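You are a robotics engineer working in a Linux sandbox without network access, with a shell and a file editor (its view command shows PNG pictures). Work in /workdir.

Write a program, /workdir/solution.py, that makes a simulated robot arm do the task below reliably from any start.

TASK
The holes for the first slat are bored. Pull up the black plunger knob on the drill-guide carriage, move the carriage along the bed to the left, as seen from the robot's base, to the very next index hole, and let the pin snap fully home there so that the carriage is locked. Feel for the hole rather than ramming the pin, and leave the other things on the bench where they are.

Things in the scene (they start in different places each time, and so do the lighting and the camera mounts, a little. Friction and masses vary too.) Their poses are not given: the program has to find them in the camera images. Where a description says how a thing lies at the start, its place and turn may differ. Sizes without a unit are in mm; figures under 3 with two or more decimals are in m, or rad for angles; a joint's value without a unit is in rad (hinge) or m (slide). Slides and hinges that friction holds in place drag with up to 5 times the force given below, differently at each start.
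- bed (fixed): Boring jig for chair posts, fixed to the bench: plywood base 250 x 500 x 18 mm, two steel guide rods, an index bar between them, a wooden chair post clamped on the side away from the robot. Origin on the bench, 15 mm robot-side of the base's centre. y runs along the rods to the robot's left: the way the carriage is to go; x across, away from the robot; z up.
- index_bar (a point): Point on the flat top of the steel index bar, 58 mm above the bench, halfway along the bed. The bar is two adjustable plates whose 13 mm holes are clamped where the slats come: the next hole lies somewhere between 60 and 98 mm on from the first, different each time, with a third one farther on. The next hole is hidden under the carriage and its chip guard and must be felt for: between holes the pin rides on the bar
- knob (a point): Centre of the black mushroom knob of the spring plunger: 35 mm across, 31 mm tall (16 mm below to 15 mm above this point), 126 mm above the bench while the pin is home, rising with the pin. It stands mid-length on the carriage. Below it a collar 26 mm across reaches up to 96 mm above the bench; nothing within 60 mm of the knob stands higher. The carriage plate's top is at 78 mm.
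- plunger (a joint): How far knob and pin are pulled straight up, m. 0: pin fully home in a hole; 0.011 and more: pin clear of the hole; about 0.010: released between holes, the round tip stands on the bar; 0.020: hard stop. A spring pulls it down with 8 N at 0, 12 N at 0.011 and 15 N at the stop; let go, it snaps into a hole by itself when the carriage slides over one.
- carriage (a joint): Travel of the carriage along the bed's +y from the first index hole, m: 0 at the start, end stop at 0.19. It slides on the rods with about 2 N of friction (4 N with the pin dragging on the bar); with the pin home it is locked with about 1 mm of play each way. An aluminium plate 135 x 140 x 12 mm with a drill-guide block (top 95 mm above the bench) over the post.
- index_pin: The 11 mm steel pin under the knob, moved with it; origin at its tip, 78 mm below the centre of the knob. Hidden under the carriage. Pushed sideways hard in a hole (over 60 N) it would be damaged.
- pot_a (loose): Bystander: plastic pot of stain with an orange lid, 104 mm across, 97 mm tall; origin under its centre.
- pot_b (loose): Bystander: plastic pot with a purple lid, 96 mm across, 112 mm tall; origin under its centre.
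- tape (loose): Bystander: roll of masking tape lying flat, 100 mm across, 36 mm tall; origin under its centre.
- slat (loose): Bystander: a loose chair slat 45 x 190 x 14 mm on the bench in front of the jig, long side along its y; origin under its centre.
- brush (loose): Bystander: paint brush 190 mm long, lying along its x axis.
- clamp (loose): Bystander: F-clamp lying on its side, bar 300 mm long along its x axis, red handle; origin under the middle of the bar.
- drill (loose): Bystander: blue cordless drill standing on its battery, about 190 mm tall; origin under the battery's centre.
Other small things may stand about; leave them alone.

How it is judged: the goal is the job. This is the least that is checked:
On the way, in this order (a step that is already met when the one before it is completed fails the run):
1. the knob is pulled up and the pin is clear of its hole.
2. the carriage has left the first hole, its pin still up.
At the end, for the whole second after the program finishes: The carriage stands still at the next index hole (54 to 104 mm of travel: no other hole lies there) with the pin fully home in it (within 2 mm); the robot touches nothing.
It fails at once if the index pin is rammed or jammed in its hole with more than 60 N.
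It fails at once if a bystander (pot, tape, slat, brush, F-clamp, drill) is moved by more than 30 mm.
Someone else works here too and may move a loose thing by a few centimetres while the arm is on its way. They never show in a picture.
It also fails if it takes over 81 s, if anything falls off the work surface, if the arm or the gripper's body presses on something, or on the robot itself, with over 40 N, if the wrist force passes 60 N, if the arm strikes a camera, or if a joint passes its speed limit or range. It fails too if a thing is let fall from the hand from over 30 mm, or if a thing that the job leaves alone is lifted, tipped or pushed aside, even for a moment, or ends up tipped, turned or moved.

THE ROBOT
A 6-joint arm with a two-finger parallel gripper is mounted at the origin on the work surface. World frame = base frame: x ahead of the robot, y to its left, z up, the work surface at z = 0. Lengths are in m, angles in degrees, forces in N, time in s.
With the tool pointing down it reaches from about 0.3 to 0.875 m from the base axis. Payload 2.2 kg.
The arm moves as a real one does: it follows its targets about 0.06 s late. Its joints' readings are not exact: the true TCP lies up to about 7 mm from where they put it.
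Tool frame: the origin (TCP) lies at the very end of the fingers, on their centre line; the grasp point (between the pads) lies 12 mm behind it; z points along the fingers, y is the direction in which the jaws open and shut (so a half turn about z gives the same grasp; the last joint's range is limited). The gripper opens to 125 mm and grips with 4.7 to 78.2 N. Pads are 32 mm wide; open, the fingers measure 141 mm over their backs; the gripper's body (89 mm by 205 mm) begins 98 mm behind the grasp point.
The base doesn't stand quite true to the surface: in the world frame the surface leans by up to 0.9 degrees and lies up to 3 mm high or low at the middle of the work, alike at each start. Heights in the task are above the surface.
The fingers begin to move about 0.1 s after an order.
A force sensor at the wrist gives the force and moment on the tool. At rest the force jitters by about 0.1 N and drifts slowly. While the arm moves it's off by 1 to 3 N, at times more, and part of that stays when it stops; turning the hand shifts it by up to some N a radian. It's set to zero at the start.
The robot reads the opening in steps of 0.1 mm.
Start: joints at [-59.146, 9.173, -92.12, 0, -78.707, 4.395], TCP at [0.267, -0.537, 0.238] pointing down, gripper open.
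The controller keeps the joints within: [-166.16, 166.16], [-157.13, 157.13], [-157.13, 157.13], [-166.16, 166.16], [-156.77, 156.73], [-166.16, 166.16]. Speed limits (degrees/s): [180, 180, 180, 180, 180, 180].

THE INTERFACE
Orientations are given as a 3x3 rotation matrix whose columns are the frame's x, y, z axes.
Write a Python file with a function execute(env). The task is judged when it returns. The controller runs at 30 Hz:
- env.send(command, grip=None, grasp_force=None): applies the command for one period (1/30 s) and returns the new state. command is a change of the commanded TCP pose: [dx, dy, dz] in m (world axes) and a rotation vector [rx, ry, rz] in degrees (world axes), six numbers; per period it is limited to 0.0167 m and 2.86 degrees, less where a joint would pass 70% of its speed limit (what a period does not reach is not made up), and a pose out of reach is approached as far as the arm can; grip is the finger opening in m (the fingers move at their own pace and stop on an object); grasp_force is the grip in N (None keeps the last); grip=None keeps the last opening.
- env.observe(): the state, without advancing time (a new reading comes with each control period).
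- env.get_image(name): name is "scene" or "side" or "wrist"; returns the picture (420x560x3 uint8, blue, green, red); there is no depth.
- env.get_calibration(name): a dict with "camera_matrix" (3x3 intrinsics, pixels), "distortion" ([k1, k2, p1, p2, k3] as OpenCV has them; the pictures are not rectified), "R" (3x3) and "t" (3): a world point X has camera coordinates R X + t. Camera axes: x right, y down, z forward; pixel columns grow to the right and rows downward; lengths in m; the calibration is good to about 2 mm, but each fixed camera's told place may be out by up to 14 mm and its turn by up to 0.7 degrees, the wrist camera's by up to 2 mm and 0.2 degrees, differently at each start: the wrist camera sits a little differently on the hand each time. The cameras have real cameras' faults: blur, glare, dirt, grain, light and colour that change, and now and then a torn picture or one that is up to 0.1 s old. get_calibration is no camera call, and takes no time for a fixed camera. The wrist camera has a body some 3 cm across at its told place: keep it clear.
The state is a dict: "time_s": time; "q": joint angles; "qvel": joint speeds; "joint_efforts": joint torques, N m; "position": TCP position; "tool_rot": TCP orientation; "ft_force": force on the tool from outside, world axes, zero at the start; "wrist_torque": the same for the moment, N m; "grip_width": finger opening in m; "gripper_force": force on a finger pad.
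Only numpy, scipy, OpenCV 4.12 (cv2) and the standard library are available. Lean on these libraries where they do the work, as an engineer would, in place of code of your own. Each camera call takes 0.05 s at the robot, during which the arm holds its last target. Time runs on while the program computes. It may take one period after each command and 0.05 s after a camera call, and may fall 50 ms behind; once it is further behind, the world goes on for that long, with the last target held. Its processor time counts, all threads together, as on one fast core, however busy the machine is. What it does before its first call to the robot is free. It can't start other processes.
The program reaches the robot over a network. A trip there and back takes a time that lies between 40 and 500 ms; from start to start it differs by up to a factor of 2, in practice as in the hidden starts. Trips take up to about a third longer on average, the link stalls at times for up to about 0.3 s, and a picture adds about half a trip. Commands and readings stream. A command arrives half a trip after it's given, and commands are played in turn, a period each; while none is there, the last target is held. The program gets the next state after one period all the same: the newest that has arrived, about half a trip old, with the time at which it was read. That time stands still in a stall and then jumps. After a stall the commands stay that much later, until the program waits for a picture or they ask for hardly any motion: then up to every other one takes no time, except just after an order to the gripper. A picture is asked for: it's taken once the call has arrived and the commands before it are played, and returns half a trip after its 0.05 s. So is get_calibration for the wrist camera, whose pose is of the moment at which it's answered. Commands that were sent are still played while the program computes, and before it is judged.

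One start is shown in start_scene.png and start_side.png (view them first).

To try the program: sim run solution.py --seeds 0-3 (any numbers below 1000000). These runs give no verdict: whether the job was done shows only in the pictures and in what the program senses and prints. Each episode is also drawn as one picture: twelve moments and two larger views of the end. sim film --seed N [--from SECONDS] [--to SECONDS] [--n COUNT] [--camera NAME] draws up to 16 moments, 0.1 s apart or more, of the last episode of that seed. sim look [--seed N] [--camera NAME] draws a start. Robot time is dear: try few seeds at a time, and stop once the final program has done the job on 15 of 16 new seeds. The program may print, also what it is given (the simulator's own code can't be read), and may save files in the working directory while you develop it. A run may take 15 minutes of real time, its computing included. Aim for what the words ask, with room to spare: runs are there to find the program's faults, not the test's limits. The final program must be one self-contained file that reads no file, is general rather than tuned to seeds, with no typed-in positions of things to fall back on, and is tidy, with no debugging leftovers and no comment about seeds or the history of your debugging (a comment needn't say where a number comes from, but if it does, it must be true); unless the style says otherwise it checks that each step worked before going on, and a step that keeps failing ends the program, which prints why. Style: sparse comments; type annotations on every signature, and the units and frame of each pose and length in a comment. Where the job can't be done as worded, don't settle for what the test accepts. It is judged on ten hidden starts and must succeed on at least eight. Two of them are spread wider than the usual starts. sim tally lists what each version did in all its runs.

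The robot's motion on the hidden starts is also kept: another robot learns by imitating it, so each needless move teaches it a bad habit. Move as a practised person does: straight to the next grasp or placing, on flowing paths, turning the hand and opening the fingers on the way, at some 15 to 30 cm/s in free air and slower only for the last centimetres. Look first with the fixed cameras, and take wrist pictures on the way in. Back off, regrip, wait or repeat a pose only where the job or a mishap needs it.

View /workdir/start_scene.png

View /workdir/start_side.png

```bash
cd /workdir; ls -la; sim --help; sim run --help; sim look --help; sim film --help; nproc; python3 -V
```

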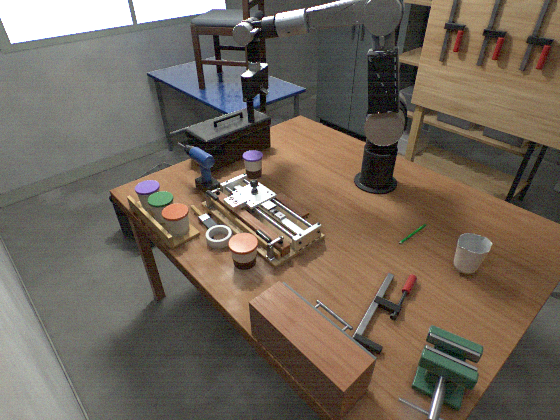

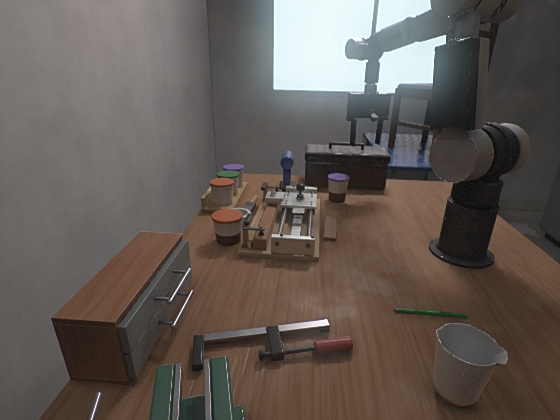

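```text
total 756
drwxr-xr-x  3 agent agent   4096 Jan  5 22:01 .
drwxr-xr-x 23 root  root    4096 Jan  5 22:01 ..
drwxr-xr-x  2 agent agent   4096 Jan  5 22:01 pics
-rw-r--r--  1 agent agent 468863 Jan  1  1970 start_scene.png
-rw-r--r--  1 agent agent 290490 Jan  1  1970 start_side.png
usage: sim [-h] {run,look,film,tally} ...

positional arguments:
  {run,look,film,tally}

options:
  -h, --help            show this help message and exit
usage: sim run [-h] [--seeds SEEDS] [--film] program

positional arguments:
  program

options:
  -h, --help     show this help message and exit
  --seeds SEEDS
  --film
usage: sim look [-h] [--seed SEED] [--camera CAMERA]

options:
  -h, --help       show this help message and exit
  --seed SEED
  --camera CAMERA
usage: sim film [-h] [--seed SEED] [--from START] [--to STOP] [--n N]
                [--camera CAMERA]

options:
  -h, --help       show this help message and exit
  --seed SEED
  --from START
  --to STOP
  --n N
  --camera CAMERA
4
Python 3.13.15
```

```bash
cd /workdir; for s in 1 2; do sim look --seed $s; done; sim look --seed 1 --camera wrist; ls -la pics; sim tally
```

```text
picture: /workdir/pics/look_1.png
picture: /workdir/pics/look_2.png
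picture: /workdir/pics/look_3.png
total 976
drwxr-xr-x 2 agent agent   4096 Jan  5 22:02 .
drwxr-xr-x 3 agent agent   4096 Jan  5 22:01 ..
-rw-r--r-- 1 agent agent 356829 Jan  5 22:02 look_1.png
-rw-r--r-- 1 agent agent 314220 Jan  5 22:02 look_2.png
-rw-r--r-- 1 agent agent 313404 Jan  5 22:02 look_3.png
no runs yet
```

View /workdir/pics/look_1.png

View /workdir/pics/look_2.png

View /workdir/pics/look_3.png

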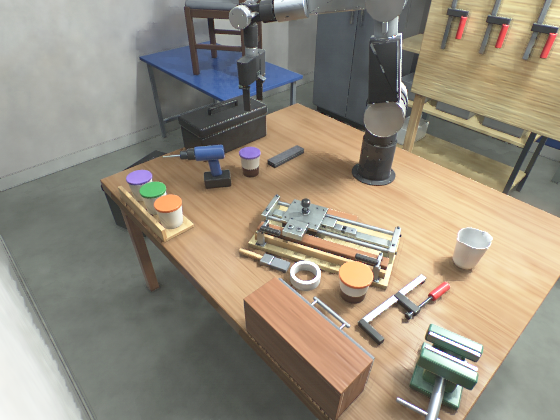

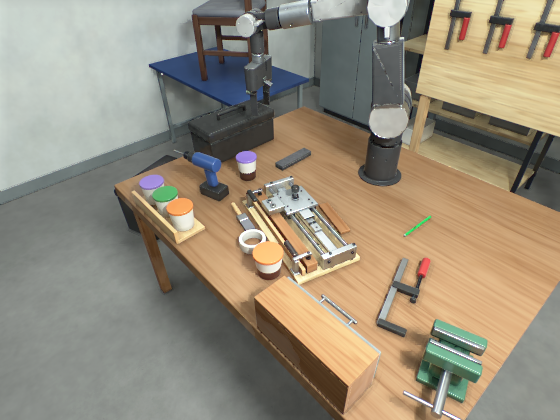

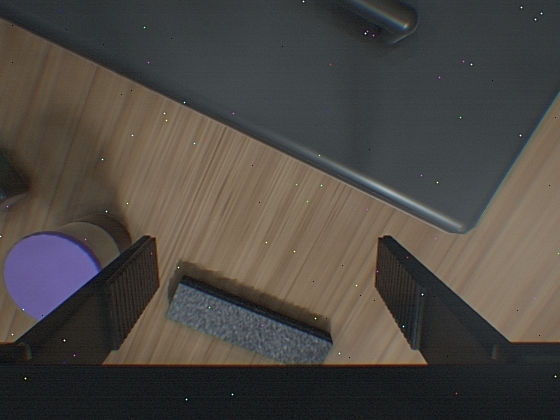

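```bash
cd /workdir; mkdir -p dev data; cat > dev/dump.py <<'E'
import numpy as np, cv2, pickle, time
def execute(env):
    d={'state':env.observe()}
    print(d['state'])
    for n in ['scene','side','wrist']:
        d[n]=[]
        for k in range(2):
            d[n].append(env.get_image(n)); print(n,env.observe()['time_s'])
        d[n+'_cal']=c=env.get_calibration(n)
        print(n,c, -np.array(c['R']).T@np.array(c['t']))
    pickle.dump(d,open('/workdir/data/d_%d.pkl'%(int(d['scene'][0].sum())),'wb'))
    print('saved',int(d['scene'][0].sum()))
E
sim run dev/dump.py --seeds 0-2; ls data
```

```text
seed 0: ran (4.53 s)
  peaks (forces smoothed over 0.04 s; joint_speed as a share of its limit): {'wrist_N': 0.11, 'joint_speed': 0.0}
  printed:
    {'time_s': 0.0, 'q': array([-59.14835432,   9.17468598, -92.71211102,   0.13677772,
           -78.71465537,   4.39433131]), 'qvel': array([ 5.31736587e-02, -5.53504684e-05, -1.41203453e-01, -4.17911156e-02,
           -6.59307304e-02,  2.23782747e-02]), 'joint_efforts': array([ 2.65782938e-01, -4.38774764e+01,  3.02673343e+01, -1.79446243e+00,
           -1.00034554e-01,  2.52454084e-03]), 'position': array([ 0.2654296 , -0.53215788,  0.23283963]), 'tool_rot': array([[ 0.44508371, -0.89548261, -0.00337301],
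           [-0.89542568, -0.44509388,  0.01021181],
           [-0.0106458 , -0.00152483, -0.99994217]]), 'ft_force': array([0., 0., 0.]), 'wrist_torque': array([-7.94501187e-05, -1.11788855e-03,  6.76222411e-04]), 'gripper_force': 0.0, 'grip_width': 0.12500799999999998}
    scene 0.3417
    scene 0.8333
    scene {'camera_matrix': array([[374.976875,   0.      , 280.4625  ],
           [  0.      , 374.976875, 211.289375],
           [  0.      ,   0.      ,   1.      ]]), 'distortion': array([0., 0., 0., 0., 0.]), 'R': array([[-0.74673953,  0.66492229,  0.01607548],
           [ 0.41689531,  0.4867522 , -0.76763963],
           [-0.51824547, -0.56652507, -0.64068009]]), 't': array([ 0.43050227, -0.16159783,  1.76596107])} [1.30404377 0.79286875 1.00044668]
    side 1.3083
    side 1.825
    side {'camera_matrix': array([[343.6125 ,   0.     , 283.945  ],
           [  0.     , 343.0525 , 212.02875],
           [  0.     ,   0.     ,   1.     ]]), 'distortion': array([-5.397e-02,  6.045e-02, -7.000e-05,  4.300e-04, -1.970e-02]), 'R': array([[-0.99645165, -0.07880351,  0.02956533],
           [-0.05799329,  0.38825004, -0.9197275 ],
           [ 0.06099902, -0.91817858, -0.39144247]]), 't': array([0.58911148, 0.12552944, 1.12190482])} [0.52586588 1.02779622 0.5371968 ]
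    wrist 2.3
    wrist 2.8083
    wrist {'camera_matrix': array([[381.00125,   0.     , 272.28125],
           [  0.     , 380.02125, 211.915  ],
           [  0.     ,   0.     ,   1.     ]]), 'distortion': array([-0.05274,  0.05876,  0.00074,  0.00044, -0.01921]), 'R': array([[-0.89489942, -0.44626295, -0.00210025],
           [-0.43138172,  0.86383324,  0.26019597],
           [-0.11430156,  0.23375523, -0.96555354]]), 't': array([-0.00216479,  0.54048825,  0.59789793])} [ 0.29956014 -0.60761956  0.43666505]
    saved 111487705
seed 1: ran (4.86 s)
  peaks (forces smoothed over 0.04 s; joint_speed as a share of its limit): {'wrist_N': 0.11, 'joint_speed': 0.0}
  printed:
    {'time_s': 0.0, 'q': array([-59.14828218,   9.17475208, -92.71221162,   0.13670591,
           -78.71463499,   4.39452212]), 'qvel': array([-0.01717841,  0.04953795, -0.12619857, -0.00368408,  0.12983712,
            0.11114643]), 'joint_efforts': array([ 2.67088728e-01, -4.38853725e+01,  3.02703146e+01, -1.79356818e+00,
           -9.33805416e-02,  5.72336795e-03]), 'position': array([ 0.26542942, -0.53215706,  0.23283809]), 'tool_rot': array([[ 0.44508206, -0.89548342, -0.00337539],
           [-0.89542647, -0.44509225,  0.01021337],
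           [-0.01064826, -0.00152337, -0.99994215]]), 'ft_force': array([0., 0., 0.]), 'wrist_torque': array([0.01295696, 0.00863748, 0.00488233]), 'gripper_force': 0.0, 'grip_width': 0.12500799999999998}
    scene 0.35
    scene 0.925
    scene {'camera_matrix': array([[374.976875,   0.      , 280.4625  ],
           [  0.      , 374.976875, 211.289375],
           [  0.      ,   0.      ,   1.      ]]), 'distortion': array([0., 0., 0., 0., 0.]), 'R': array([[-0.73675447,  0.67609443,  0.00944322],
           [ 0.42538078,  0.47431199, -0.77076541],
           [-0.52558924, -0.5638479 , -0.63704906]]), 't': array([ 0.43311158, -0.18855768,  1.73277823])} [1.3100353  0.7736342  0.95444104]
    side 1.4583
    side 2.0
    side {'camera_matrix': array([[343.6125 ,   0.     , 283.945  ],
           [  0.     , 343.0525 , 212.02875],
           [  0.     ,   0.     ,   1.     ]]), 'distortion': array([-5.397e-02,  6.045e-02, -7.000e-05,  4.300e-04, -1.970e-02]), 'R': array([[-0.99842188, -0.05490539, -0.01179611],
           [-0.01091168,  0.39571567, -0.91830825],
           [ 0.05508797, -0.91673034, -0.39569029]]), 't': array([0.58860701, 0.10105374, 1.14430265])} [0.52574347 1.04134611 0.5525312 ]
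    wrist 2.5417
    wrist 3.0667
    wrist {'camera_matrix': array([[381.00125,   0.     , 272.28125],
           [  0.     , 380.02125, 211.915  ],
           [  0.     ,   0.     ,   1.     ]]), 'distortion': array([-0.05274,  0.05876,  0.00074,  0.00044, -0.01921]), 'R': array([[-0.89489932, -0.44626314, -0.00210028],
           [-0.43138189,  0.86383309,  0.2601962 ],
           [-0.11430168,  0.23375543, -0.96555348]]), 't': array([-0.00216441,  0.5404885 ,  0.59789642])} [ 0.29956058 -0.60761928  0.43666338]
    saved 89936043
seed 2: ran (5.02 s)
  peaks (forces smoothed over 0.04 s; joint_speed as a share of its limit): {'wrist_N': 0.11, 'joint_speed': 0.0}
  printed:
    {'time_s': 0.0, 'q': array([-59.14818509,   9.17475455, -92.71216523,   0.13677099,
           -78.71471348,   4.39457999]), 'qvel': array([-0.02986511, -0.01398018,  0.02537129,  0.03725621,  0.0805419 ,
           -0.0524279 ]), 'joint_efforts': array([ 2.65804570e-01, -4.38906804e+01,  3.02670990e+01, -1.79458247e+00,
           -9.94881705e-02, -4.22158209e-03]), 'position': array([ 0.26543062, -0.53215626,  0.23283843]), 'tool_rot': array([[ 0.44508248, -0.89548322, -0.00337476],
           [-0.89542626, -0.44509266,  0.01021445],
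           [-0.01064895, -0.00152442, -0.99994214]]), 'ft_force': array([0., 0., 0.]), 'wrist_torque': array([-0.0001989 ,  0.00188236,  0.00141948]), 'gripper_force': 0.0, 'grip_width': 0.12500799999999998}
    scene 0.375
    scene 0.9417
    scene {'camera_matrix': array([[374.976875,   0.      , 280.4625  ],
           [  0.      , 374.976875, 211.289375],
           [  0.      ,   0.      ,   1.      ]]), 'distortion': array([0., 0., 0., 0., 0.]), 'R': array([[-0.74084365,  0.67154051, -0.01356582],
           [ 0.43420169,  0.46340653, -0.77247866],
           [-0.51246422, -0.57817621, -0.63489581]]), 't': array([ 0.45081745, -0.19106212,  1.76347299])} [1.32066155 0.80539539 0.97814591]
    side 1.5
    side 2.05
    side {'camera_matrix': array([[343.6125 ,   0.     , 283.945  ],
           [  0.     , 343.0525 , 212.02875],
           [  0.     ,   0.     ,   1.     ]]), 'distortion': array([-5.397e-02,  6.045e-02, -7.000e-05,  4.300e-04, -1.970e-02]), 'R': array([[-0.99620947, -0.08683889,  0.00507005],
           [-0.04022103,  0.40816476, -0.91202182],
           [ 0.07712955, -0.90876869, -0.41011035]]), 't': array([0.61066163, 0.11743432, 1.15011489])} [0.52436238 1.05028503 0.57568059]
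    wrist 2.6083
    wrist 3.1583
    wrist {'camera_matrix': array([[381.00125,   0.     , 272.28125],
           [  0.     , 380.02125, 211.915  ],
           [  0.     ,   0.     ,   1.     ]]), 'distortion': array([-0.05274,  0.05876,  0.00074,  0.00044, -0.01921]), 'R': array([[-0.89489941, -0.44626297, -0.00210032],
           [-0.43138172,  0.86383316,  0.26019623],
           [-0.11430162,  0.23375549, -0.96555347]]), 't': array([-0.00216515,  0.54049009,  0.59789581])} [ 0.29956041 -0.60762092  0.43666235]
    saved 99295415
3 run
d_111487705.pkl
d_89936043.pkl
d_99295415.pkl
```

```bash
cd /workdir; mv data/d_111487705.pkl data/d0.pkl; mv data/d_89936043.pkl data/d1.pkl; mv data/d_99295415.pkl data/d2.pkl
cat > dev/crop.py <<'E'
import pickle,cv2,numpy as np
rows=[]
for i in range(3):
    d=pickle.load(open(f'data/d{i}.pkl','rb'))
    a=d['scene'][0][160:300,190:410]; b=d['side'][0][160:300,190:410]
    rows.append(cv2.resize(np.hstack([a,b]),None,fx=3.6,fy=3.6,interpolation=cv2.INTER_CUBIC))
    s=d['state'];c=d['wrist_cal']
    print(s['tool_rot'].T@c['R'].T, s['tool_rot'].T@(-c['R'].T@c['t']-s['position']))
cv2.imwrite('pics/c.png',np.vstack(rows))
E
python3 dev/crop.py
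```

View /workdir/pics/c.png

```text
[[ 1.31250950e-03 -9.68269443e-01 -2.49905106e-01]
 [ 9.99998981e-01  1.41118217e-03 -2.15667538e-04]
 [ 5.61485918e-04 -2.49904569e-01  9.68270309e-01]] [ 0.08059139  0.00271342 -0.20469936]
[[ 1.31456209e-03 -9.68269995e-01 -2.49902959e-01]
 [ 9.99998978e-01  1.41353504e-03 -2.16575343e-04]
 [ 5.62949995e-04 -2.49902419e-01  9.68270863e-01]] [ 0.08059165  0.00271326 -0.20469943]
[[ 1.31390058e-03 -9.68270160e-01 -2.49902322e-01]
 [ 9.99998979e-01  1.41264120e-03 -2.15760656e-04]
 [ 5.61936923e-04 -2.49901784e-01  9.68271027e-01]] [ 0.08059311  0.0027154  -0.20469814]
```

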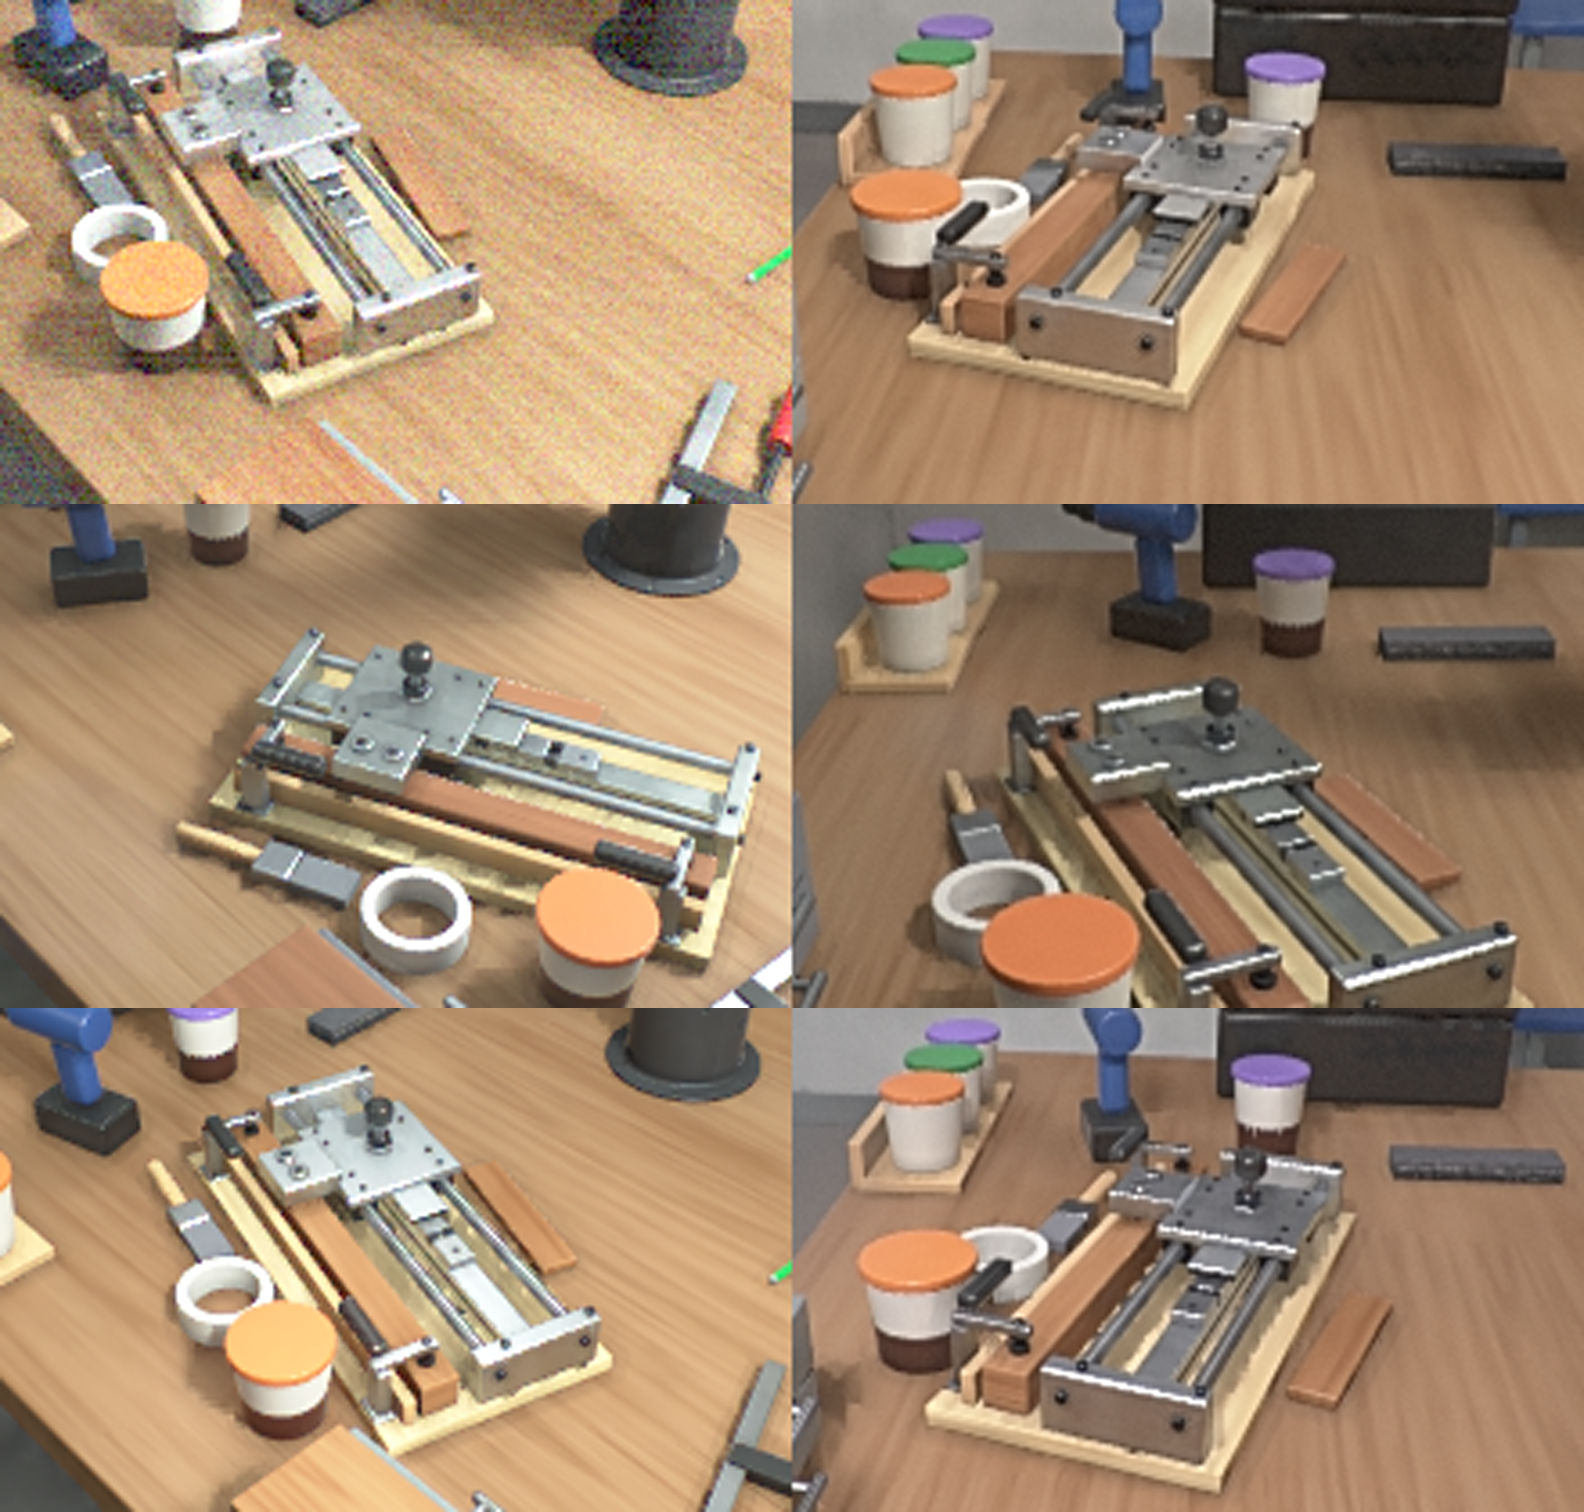

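```bash
cd /workdir; cat > dev/tri.py <<'E'
import pickle,cv2,numpy as np
def ray(c,uv):
    p=cv2.undistortPoints(np.array([[uv]],float),c['camera_matrix'],c['distortion'])[0,0]
    return -c['R'].T@c['t'], c['R'].T@np.r_[p,1]
def onz(c,uv,z):
    o,d=ray(c,uv); return o+d*(z-o[2])/d[2]
if __name__=='__main__':
  for i,a,b,e in [(0,(280,72),(1211,119),((1190,395),(1312,172))),(1,(416,657),(1220,693),None),(2,(378,1110),(1249,1163),((1224,1476),(1354,1216)))]:
    d=pickle.load(open(f'data/d{i}.pkl','rb'))
    f=lambda p,o:((p[0]-o+.5)/3.6-.5+190,(p[1]-504*i+.5)/3.6-.5+160)
    print(onz(d['scene_cal'],f(a,0),.126),onz(d['side_cal'],f(b,792),.126))
    if e:
        v=onz(d['side_cal'],f(e[0],792),.018)-onz(d['side_cal'],f(e[1],792),.018);print(v,np.degrees(np.arctan2(-v[0],v[1])))
E
python3 dev/tri.py
```

```text
[ 0.50391508 -0.16394575  0.126     ] [ 0.52612425 -0.12306951  0.126     ]
[0.1199607  0.47741807 0.        ] -14.104693023816575
[0.52593171 0.06160541 0.126     ] [0.5081613 0.0519149 0.126    ]
[ 0.49738777 -0.03837983  0.126     ] [ 0.50515232 -0.03432925  0.126     ]
[0.12951992 0.46471902 0.        ] -15.573465433498676
```

```bash
cd /workdir; cat > dev/survey.py <<'E'
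import numpy as np, cv2, pickle
from scipy.spatial.transform import Rotation as Ro
def execute(env):
    s=env.observe(); P=s['position'].copy(); R=s['tool_rot'].copy()
    log=[]; shots=[]
    def go(p,yaw,T,grip=None,hold=8):
        nonlocal P,R
        Rt=Ro.from_euler('z',yaw,degrees=True).as_matrix()@np.diag([1,-1,-1.])
        rv=Ro.from_matrix(Rt@R.T).as_rotvec(degrees=True); dp=np.array(p)-P
        n=int(T*30); u=np.linspace(0,1,n+1); u=u**3*(10-15*u+6*u*u)
        for k in range(n+hold):
            du=u[k+1]-u[k] if k<n else 0
            P=P+dp*du
            log.append((P.copy(),env.send(np.r_[dp*du,rv*du],grip)))
        R=Rt
    def shot():
        im=env.get_image('wrist'); s0=env.observe(); c=env.get_calibration('wrist'); s=env.observe()
        shots.append((im,c,s)); print(s0['time_s'],s['time_s'],P,s['position']-P,Ro.from_matrix(s['tool_rot']@R.T).as_rotvec(degrees=True),s['ft_force'],s['q'])
    K=np.array([.502,-.036,0]); yaw=-15; a=np.radians(yaw); ex=np.array([np.cos(a),np.sin(a),0]); ey=np.array([-ex[1],ex[0],0]); ez=np.array([0,0,1.])
    go(K+.28*ez,yaw,3); shot()
    go(K+.28*ez+.15*ey,yaw,1); shot()
    go(K+.19*ez+.15*ey,yaw,1); shot()
    go(K+.19*ez-.04*ex-.05*ey,yaw,1.3); shot()
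    go(K+.19*ez,yaw,.7); shot()
    go(K+.16*ez,yaw,.6,.07); shot()
    pickle.dump((shots,log),open('/workdir/data/survey2.pkl','wb'))
E
sim run dev/survey.py --seeds 2; python3 -c "
import pickle,cv2,numpy as np
s,l=pickle.load(open('data/survey2.pkl','rb'))
I=[x[0] for x in s]
cv2.imwrite('pics/c.png',cv2.resize(np.vstack([np.hstack(I[i:i+2]) for i in (0,2,4)]),None,fx=1.4,fy=1.4,interpolation=cv2.INTER_CUBIC))"
```

View /workdir/pics/c.png

```text
seed 2: ran (16.1 s)
  peaks (forces smoothed over 0.04 s; joint_speed as a share of its limit): {'wrist_N': 2.74, 'joint_speed': 0.23}
  printed:
    3.675 4.025 [ 0.502 -0.036  0.28 ] [ 0.00190734 -0.00503434  0.00562028] [-0.25109378 -0.56022446  0.03340972] [-0.08085427 -0.16575061  0.03829675] [   0.7609916    -5.86140532 -102.48896841   -0.26039017  -82.81559105
       15.75889144]
    5.875 6.2083 [0.54082286 0.10888887 0.28      ] [ 0.00201663 -0.0051974   0.00572317] [-0.26671807 -0.57603942  0.02225927] [-0.14138778  0.0070053   0.08641899] [ 15.87918167   0.94390901 -95.90884909  -0.41746716 -82.66626409
      30.90847357]
    8.1 8.45 [0.54082286 0.10888887 0.19      ] [ 0.00215527 -0.00493542  0.00574303] [-0.23189167 -0.58562852  0.02436829] [0.09894519 0.01176374 0.14138846] [  15.87940055    3.55594285 -102.8966066    -0.40057286  -73.04792004
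       30.97015786]
    10.6167 10.9667 [ 0.45042201 -0.07394353  0.19      ] [ 0.00170814 -0.00487442  0.0054459 ] [-0.22674688 -0.54164294  0.03117332] [-0.02242066  0.16235394 -0.00210624] [  -3.98033442  -10.12128047 -115.97908198   -0.19645445  -73.5861606
       11.04309037]
    12.4917 12.825 [ 0.502 -0.036  0.19 ] [ 0.00233246 -0.00505821  0.00605196] [-0.25479829 -0.61168187  0.03232064] [-0.06759478  0.00395445  0.1060576 ] [   0.76104536   -3.21800936 -109.6381114    -0.27476973  -72.97176047
       15.8077946 ]
    14.2667 14.6167 [ 0.502 -0.036  0.16 ] [ 0.00164448 -0.00508113  0.0053206 ] [-0.25255419 -0.54108044  0.02975903] [-0.006061    0.23430597  0.152262  ] [   0.75698299   -1.79963051 -111.671646     -0.27692135  -69.59043554
       15.82257672]
seed 2 drawn, picture: /workdir/pics/film_4_2.png
1 run
```

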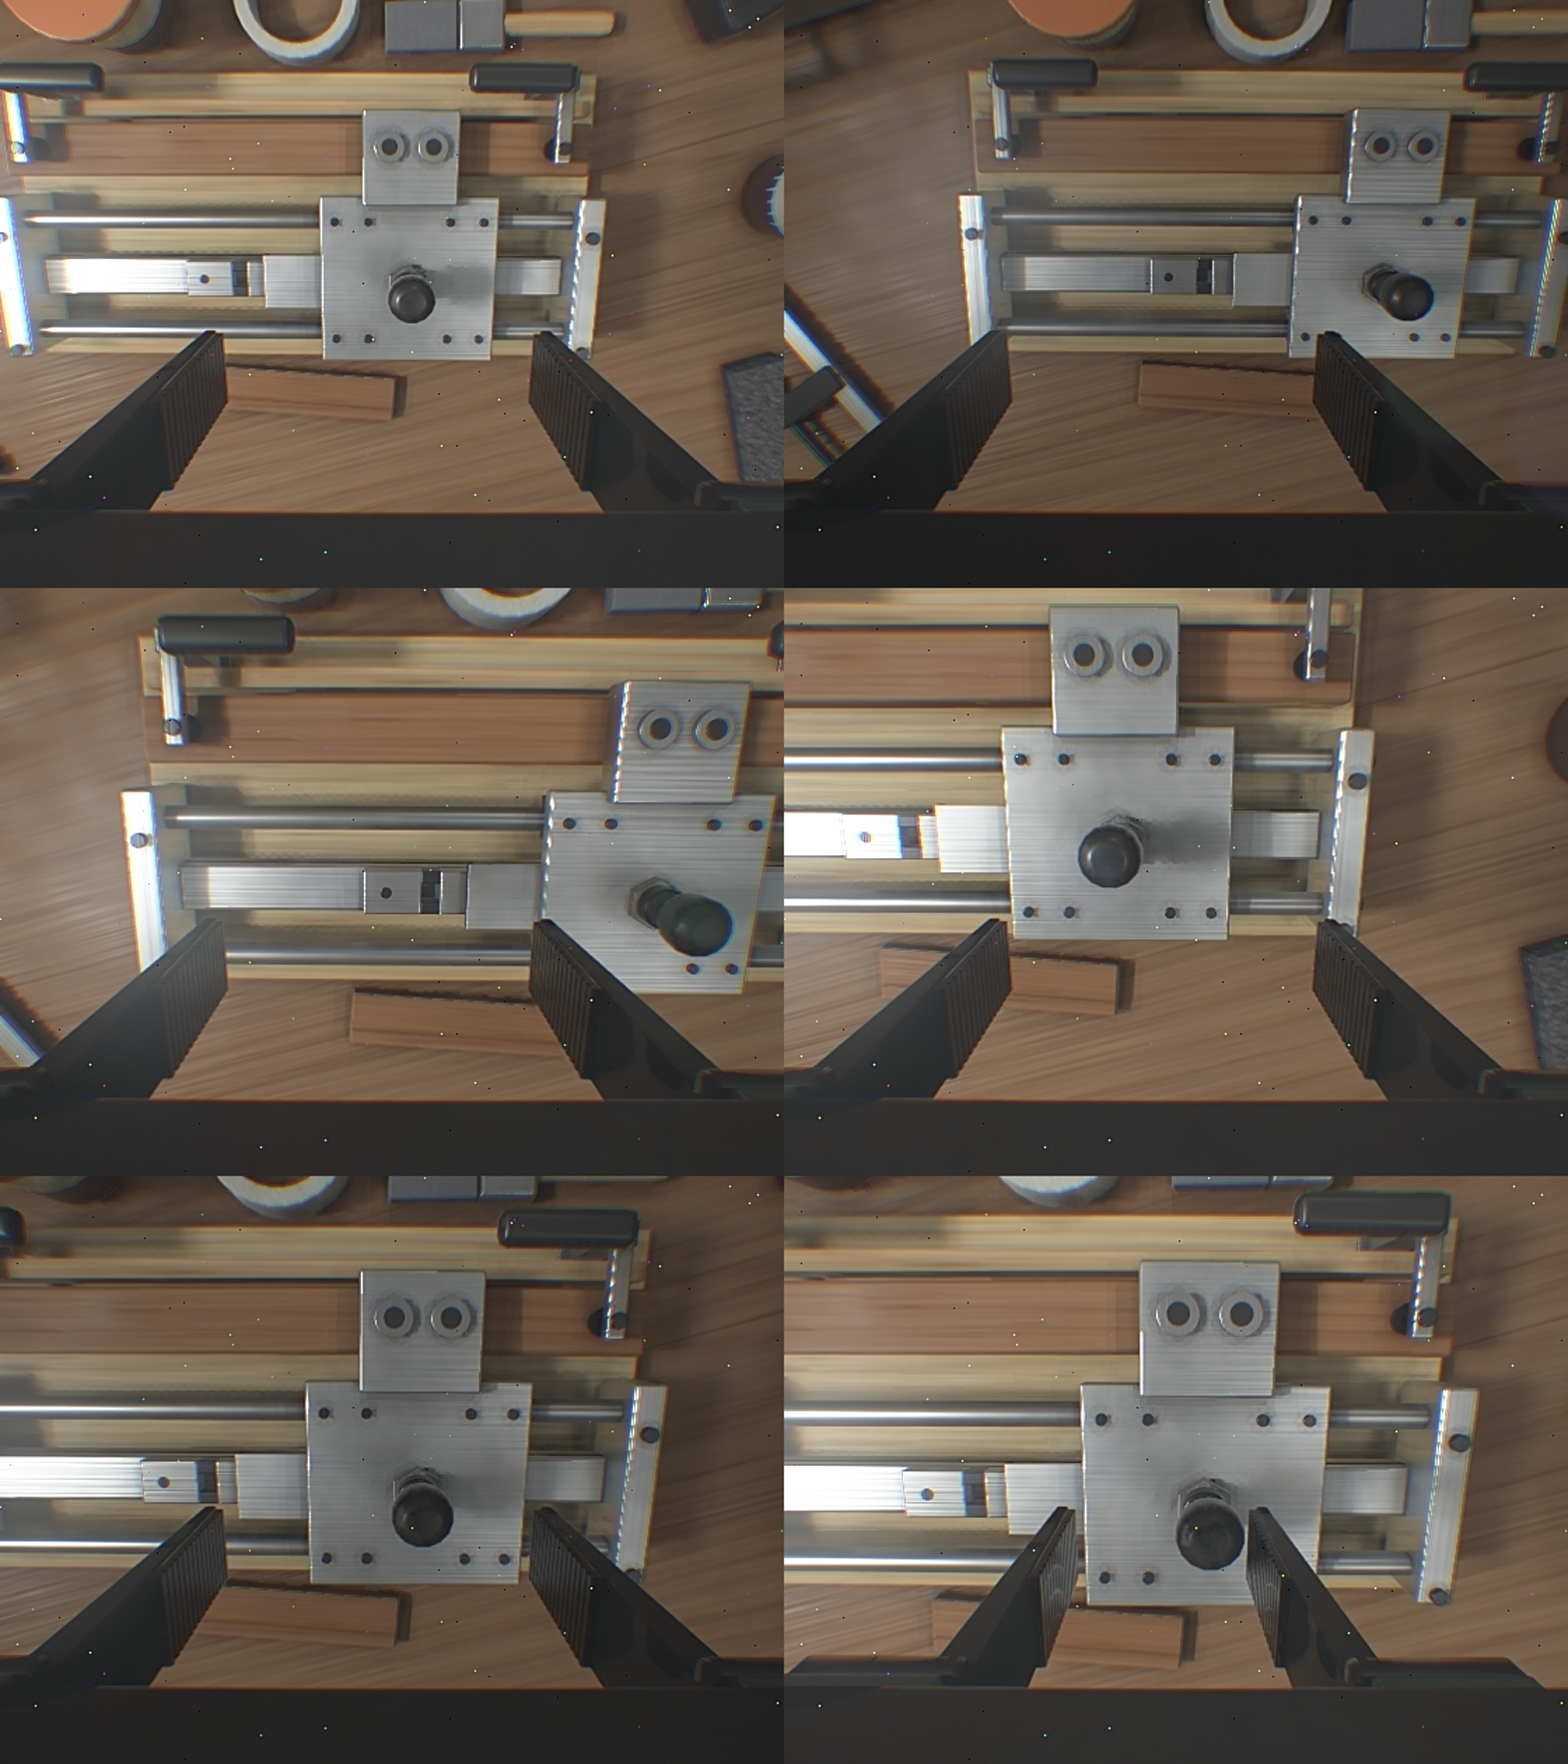

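```bash
cd /workdir; python3 -c "import matplotlib; print(matplotlib.__version__)"; cat > dev/a.py <<'E'
import pickle,cv2,numpy as np
np.set_printoptions(precision=2,suppress=True,linewidth=160)
s,l=pickle.load(open('data/survey2.pkl','rb'))
for P,st in l[:14]+l[14:140:4]: print(st['time_s'],P*1e3,st['position']*1e3,st['ft_force'])
for im,c,st in s: print(st['tool_rot'].T@(-c['R'].T@c['t']-st['position'])*1e3, cv2.Rodrigues(st['tool_rot'].T@c['R'].T)[0].ravel()*57.3)
cv2.imwrite('pics/c.png',np.vstack([cv2.resize(s[i][0][40:310,x:x+300],None,fx=3.5,fy=3.5,interpolation=cv2.INTER_CUBIC) for i,x in ((2,260),(4,150))]))
E
python3 dev/a.py
```

View /workdir/pics/c.png

```text
0.0 [ 265.43 -532.15  232.84] [ 265.43 -532.16  232.84] [0. 0. 0.]
0.0 [ 265.46 -532.1   232.84] [ 265.43 -532.16  232.84] [0. 0. 0.]
0.0 [ 265.51 -531.98  232.86] [ 265.43 -532.16  232.84] [0. 0. 0.]
0.0 [ 265.62 -531.75  232.88] [ 265.43 -532.16  232.84] [0. 0. 0.]
0.0 [ 265.8  -531.37  232.91] [ 265.43 -532.16  232.84] [0. 0. 0.]
0.0 [ 266.06 -530.83  232.96] [ 265.43 -532.16  232.84] [0. 0. 0.]
0.0333 [ 266.42 -530.09  233.04] [ 265.4  -532.16  232.82] [-0.15 -0.06  0.01]
0.0917 [ 266.88 -529.12  233.13] [ 265.38 -532.18  232.84] [-0.09  0.05 -0.1 ]
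0.125 [ 267.46 -527.91  233.24] [ 265.41 -532.18  232.85] [-0.11  0.03  0.07]
0.1667 [ 268.16 -526.43  233.38] [ 265.42 -532.17  232.85] [-0.05 -0.01 -0.01]
0.2 [ 269.   -524.68  233.55] [ 265.4  -532.17  232.84] [-0.16 -0.12 -0.16]
0.2333 [ 269.98 -522.62  233.74] [ 265.38 -532.17  232.83] [-0.15 -0.09 -0.08]
0.2583 [ 271.1  -520.26  233.97] [ 265.39 -532.17  232.83] [-0.04 -0.12 -0.03]
0.2917 [ 272.39 -517.57  234.23] [ 265.41 -532.17  232.84] [ 0.   -0.05 -0.03]
0.325 [ 273.83 -514.55  234.51] [ 265.4  -532.15  232.9 ] [-0.05  0.01 -0.14]
0.4667 [ 281.24 -499.01  235.99] [ 265.71 -532.17  234.12] [-0.25 -0.22 -0.69]
0.6 [ 291.33 -477.85  238.  ] [ 269.46 -530.55  238.34] [-0.41 -0.8   0.37]
0.7333 [ 304.01 -451.24  240.53] [ 274.28 -521.5   239.87] [-0.35 -0.95 -0.16]
0.8583 [ 319.04 -419.72  243.53] [ 280.92 -507.83  241.16] [ 0.25 -0.82 -0.03]
0.9917 [ 336.03 -384.09  246.91] [ 290.69 -488.24  243.32] [-0.21 -0.3   0.52]
1.1333 [ 354.49 -345.37  250.59] [ 304.17 -461.69  246.12] [-0.15 -1.39  0.61]
1.2667 [ 373.87 -304.72  254.46] [ 318.79 -430.91  249.29] [-1.32 -1.2  -0.  ]
1.4 [ 393.56 -263.43  258.38] [ 335.48 -395.87  252.88] [ 0.46 -1.42 -1.14]
1.5333 [ 412.94 -222.79  262.24] [ 353.78 -357.47  256.75] [ 0.18  0.1  -1.42]
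1.6667 [ 431.4  -184.06  265.93] [ 373.11 -316.86  260.79] [-0.8   0.16 -0.6 ]
1.7917 [ 448.39 -148.43  269.31] [ 391.55 -278.04  264.62] [-0.24 -0.15 -0.47]
1.925 [ 463.42 -116.91  272.31] [ 411.09 -236.86  268.6 ] [-1.3  -0.32  0.3 ]
2.0667 [476.1  -90.31 274.84] [ 430.21 -194.69  271.7 ] [ 0.58 -0.24 -0.61]
2.2 [486.19 -69.15 276.85] [ 446.86 -157.99  274.95] [ 0.01  1.14 -0.3 ]
2.3 [493.6  -53.61 278.33] [ 458.68 -133.3   277.44] [0.86 0.37 0.01]
2.4583 [498.43 -43.48 279.29] [474.6  -99.53 280.48] [-0.35  0.05 -0.27]
2.6 [501.01 -38.07 279.8 ] [485.86 -75.72 282.62] [0.28 0.49 0.22]
2.7167 [501.92 -36.17 279.98] [492.96 -61.18 284.02] [-0.08  0.85 -0.45]
2.8667 [502. -36. 280.] [499.43 -49.22 284.89] [-0.18  0.51  0.04]
3.0 [502. -36. 280.] [502.47 -43.6  285.28] [0.21 0.13 0.13]
4.0583 [502.01 -35.95 280.  ] [503.9  -41.04 285.61] [ 0.   -0.12  0.11]
4.1917 [503.38 -30.86 280.  ] [503.91 -41.03 285.62] [-0.05 -0.08  0.13]
4.325 [508.33 -12.37 280.  ] [503.91 -41.03 285.62] [-0.04 -0.15  0.05]
4.4583 [516.62  18.55 280.  ] [503.9  -41.01 285.62] [-0.24 -0.47  0.2 ]
4.575 [526.21  54.34 280.  ] [505.   -37.17 285.73] [-0.18 -0.48  0.14]
4.725 [534.49  85.26 280.  ] [508.83 -23.12 285.79] [ 0.34 -2.72  0.45]
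4.8333 [539.44 103.75 280.  ] [514.69   0.31 285.81] [ 0.45 -0.86  0.21]
4.9917 [540.81 108.84 280.  ] [525.38  43.38 285.54] [-0.61 -0.37 -1.32]
5.125 [540.82 108.89 280.  ] [534.11  77.05 285.11] [ 0.26  0.25 -0.39]
5.225 [540.82 108.89 280.  ] [538.74  94.82 284.76] [ 0.4   1.52 -0.54]
6.3333 [540.82 108.89 279.23] [542.85 103.69 285.72] [-0.12 -0.02  0.03]
[  80.59    2.69 -204.7 ] [-11.34 -11.38  89.4 ]
[  80.59    2.68 -204.7 ] [-11.34 -11.38  89.4 ]
[  80.59    2.68 -204.7 ] [-11.34 -11.38  89.4 ]
[  80.59    2.68 -204.7 ] [-11.34 -11.38  89.4 ]
[  80.59    2.68 -204.7 ] [-11.34 -11.38  89.4 ]
[  80.59    2.68 -204.7 ] [-11.34 -11.38  89.4 ]
Traceback (most recent call last):
  File "<string>", line 1, in <module>
    import matplotlib; print(matplotlib.__version__)
    ^^^^^^^^^^^^^^^^^
ModuleNotFoundError: No module named 'matplotlib'
```

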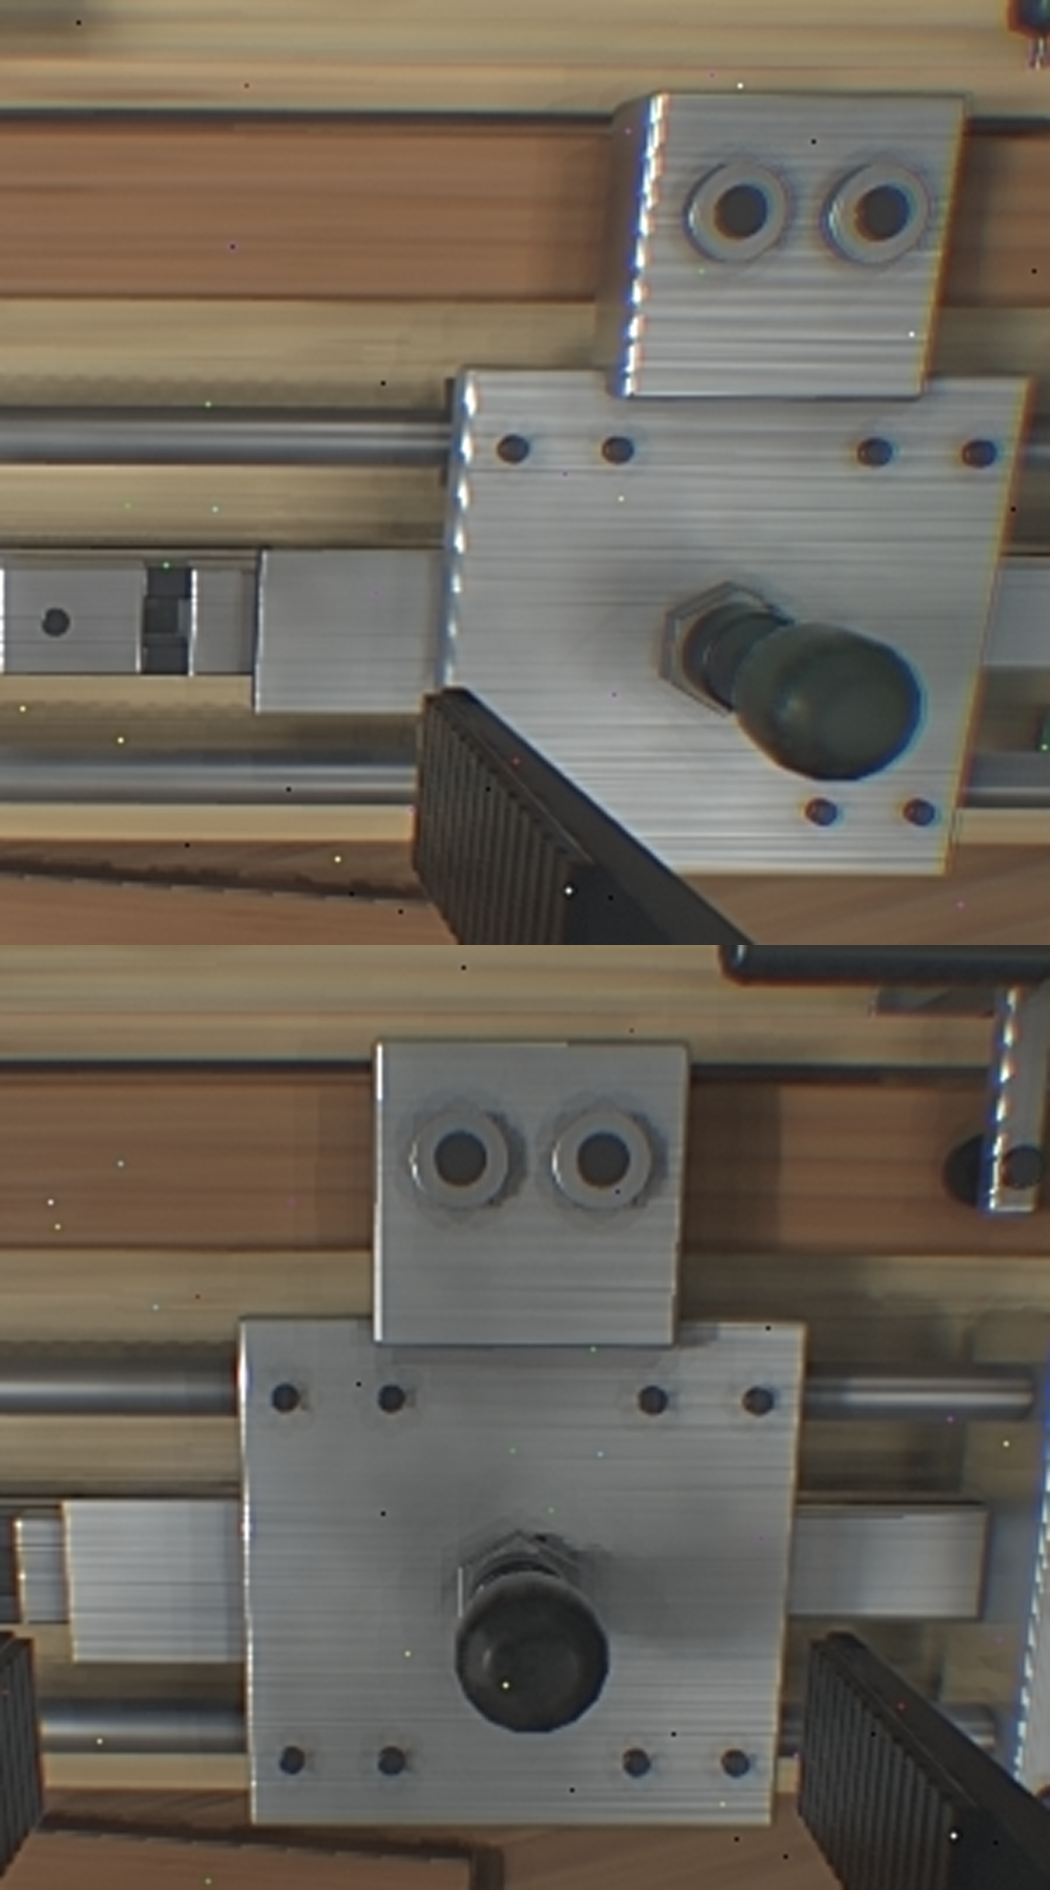

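```bash
cd /workdir; cat > dev/a.py <<'E'
import pickle,cv2,numpy as np
from tri import *
from scipy.optimize import least_squares
from scipy import ndimage as nd
np.set_printoptions(precision=2,suppress=True,linewidth=160)
s,l=pickle.load(open('data/survey2.pkl','rb'))
def proj(c,X): return cv2.projectPoints(np.atleast_2d(X).astype(float),cv2.Rodrigues(c['R'])[0],c['t'],c['camera_matrix'],c['distortion'])[0][:,0]
pts=[(286,1397),(391,1398),(653,1400),(758,1400),(292,1760),(391,1761),(636,1762),(735,1763),(460,1158),(603,1159),(531,1655)]
zs=[.08]*8+[.10]*2+[.126]; rs=[.0035]*8+[.006]*2+[.0175]
X=[onz(s[4][1],((u+.5)/3.5-.5+150,(v-945+.5)/3.5-.5+40),z) for (u,v),z in zip(pts,zs)]
out=[];OBS=[]
for x,r in zip(X,rs):
  for it in range(2):
    obs=[]
    for k,(im,c,st) in enumerate(s):
        uv=proj(c,x)[0]; rp=r*380/(c['R']@x+c['t'])[2]
        g=im[...,1].astype(float)
        L=nd.gaussian_laplace(g,rp/1.41)*rp*rp/2
        u,v=np.round(uv).astype(int); w=4
        if u>552: continue
        W=L[v-w:v+w+1,u-w:u+w+1]; j,i=np.unravel_index(W.argmax(),W.shape); u+=i-w;v+=j-w
        if L[v,u]<30: continue
        f=lambda a,b,c:.5*(a-c)/(a-2*b+c)
        obs.append((k,np.array([u+f(*L[v,u-1:u+2]),v+f(*L[v-1:v+2,u])])))
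    res=least_squares(lambda x:np.concatenate([proj(s[k][1],x)[0]-p for k,p in obs]),x,loss='soft_l1');x=res.x
  out.append(x);OBS.append(obs);print(x*1e3,[k for k,_ in obs],res.fun)
out=np.array(out); c=out[:8].mean(0); ey=out[[0,1,4,5]].mean(0)-out[[2,3,6,7]].mean(0);ey[2]=0;ey/=np.linalg.norm(ey);B=np.array([np.cross(ey,[0,0,1]),ey,[0,0,1]]); c[2]=0
print(c,np.degrees(np.arctan2(-ey[0],ey[1])));print((out-c)@B.T*1e3)
pickle.dump((c,B,OBS,(out-c)@B.T),open('data/frame.pkl','wb'))
# rectified
ims=[]
for k,z in ((0,.078),(1,.078),(1,.018)):
    xs,ys=np.meshgrid(np.arange(.2,-.12,-.0005),np.arange(.42,-.2,-.0005),indexing='ij')
    W=np.stack([xs,ys,xs*0+z],-1).reshape(-1,3)@B+c
    uv=proj(s[k][1],W).reshape(*xs.shape,2).astype(np.float32)
    im=cv2.remap(s[k][0],uv,None,cv2.INTER_CUBIC)
    for x in range(-100,200,50): cv2.line(im,(0,(200-x)*2),(30,(200-x)*2),(0,255,0));cv2.putText(im,str(x),(30,(200-x)*2),0,.4,(0,255,0))
    for y in range(-150,420,50): cv2.line(im,((420-y)*2,0),((420-y)*2,30),(0,255,0));cv2.putText(im,str(y),((420-y)*2,40),0,.4,(0,255,0))
    ims.append(im)
cv2.imwrite('pics/c.png',np.vstack(ims))
E
PYTHONPATH=dev python3 dev/a.py
```

View /workdir/pics/c.png

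```text
Traceback (most recent call last):
  File "/workdir/dev/a.py", line 1, in <module>
    import pickle,cv2,numpy as np
ModuleNotFoundError: No module named 'cv2'
```

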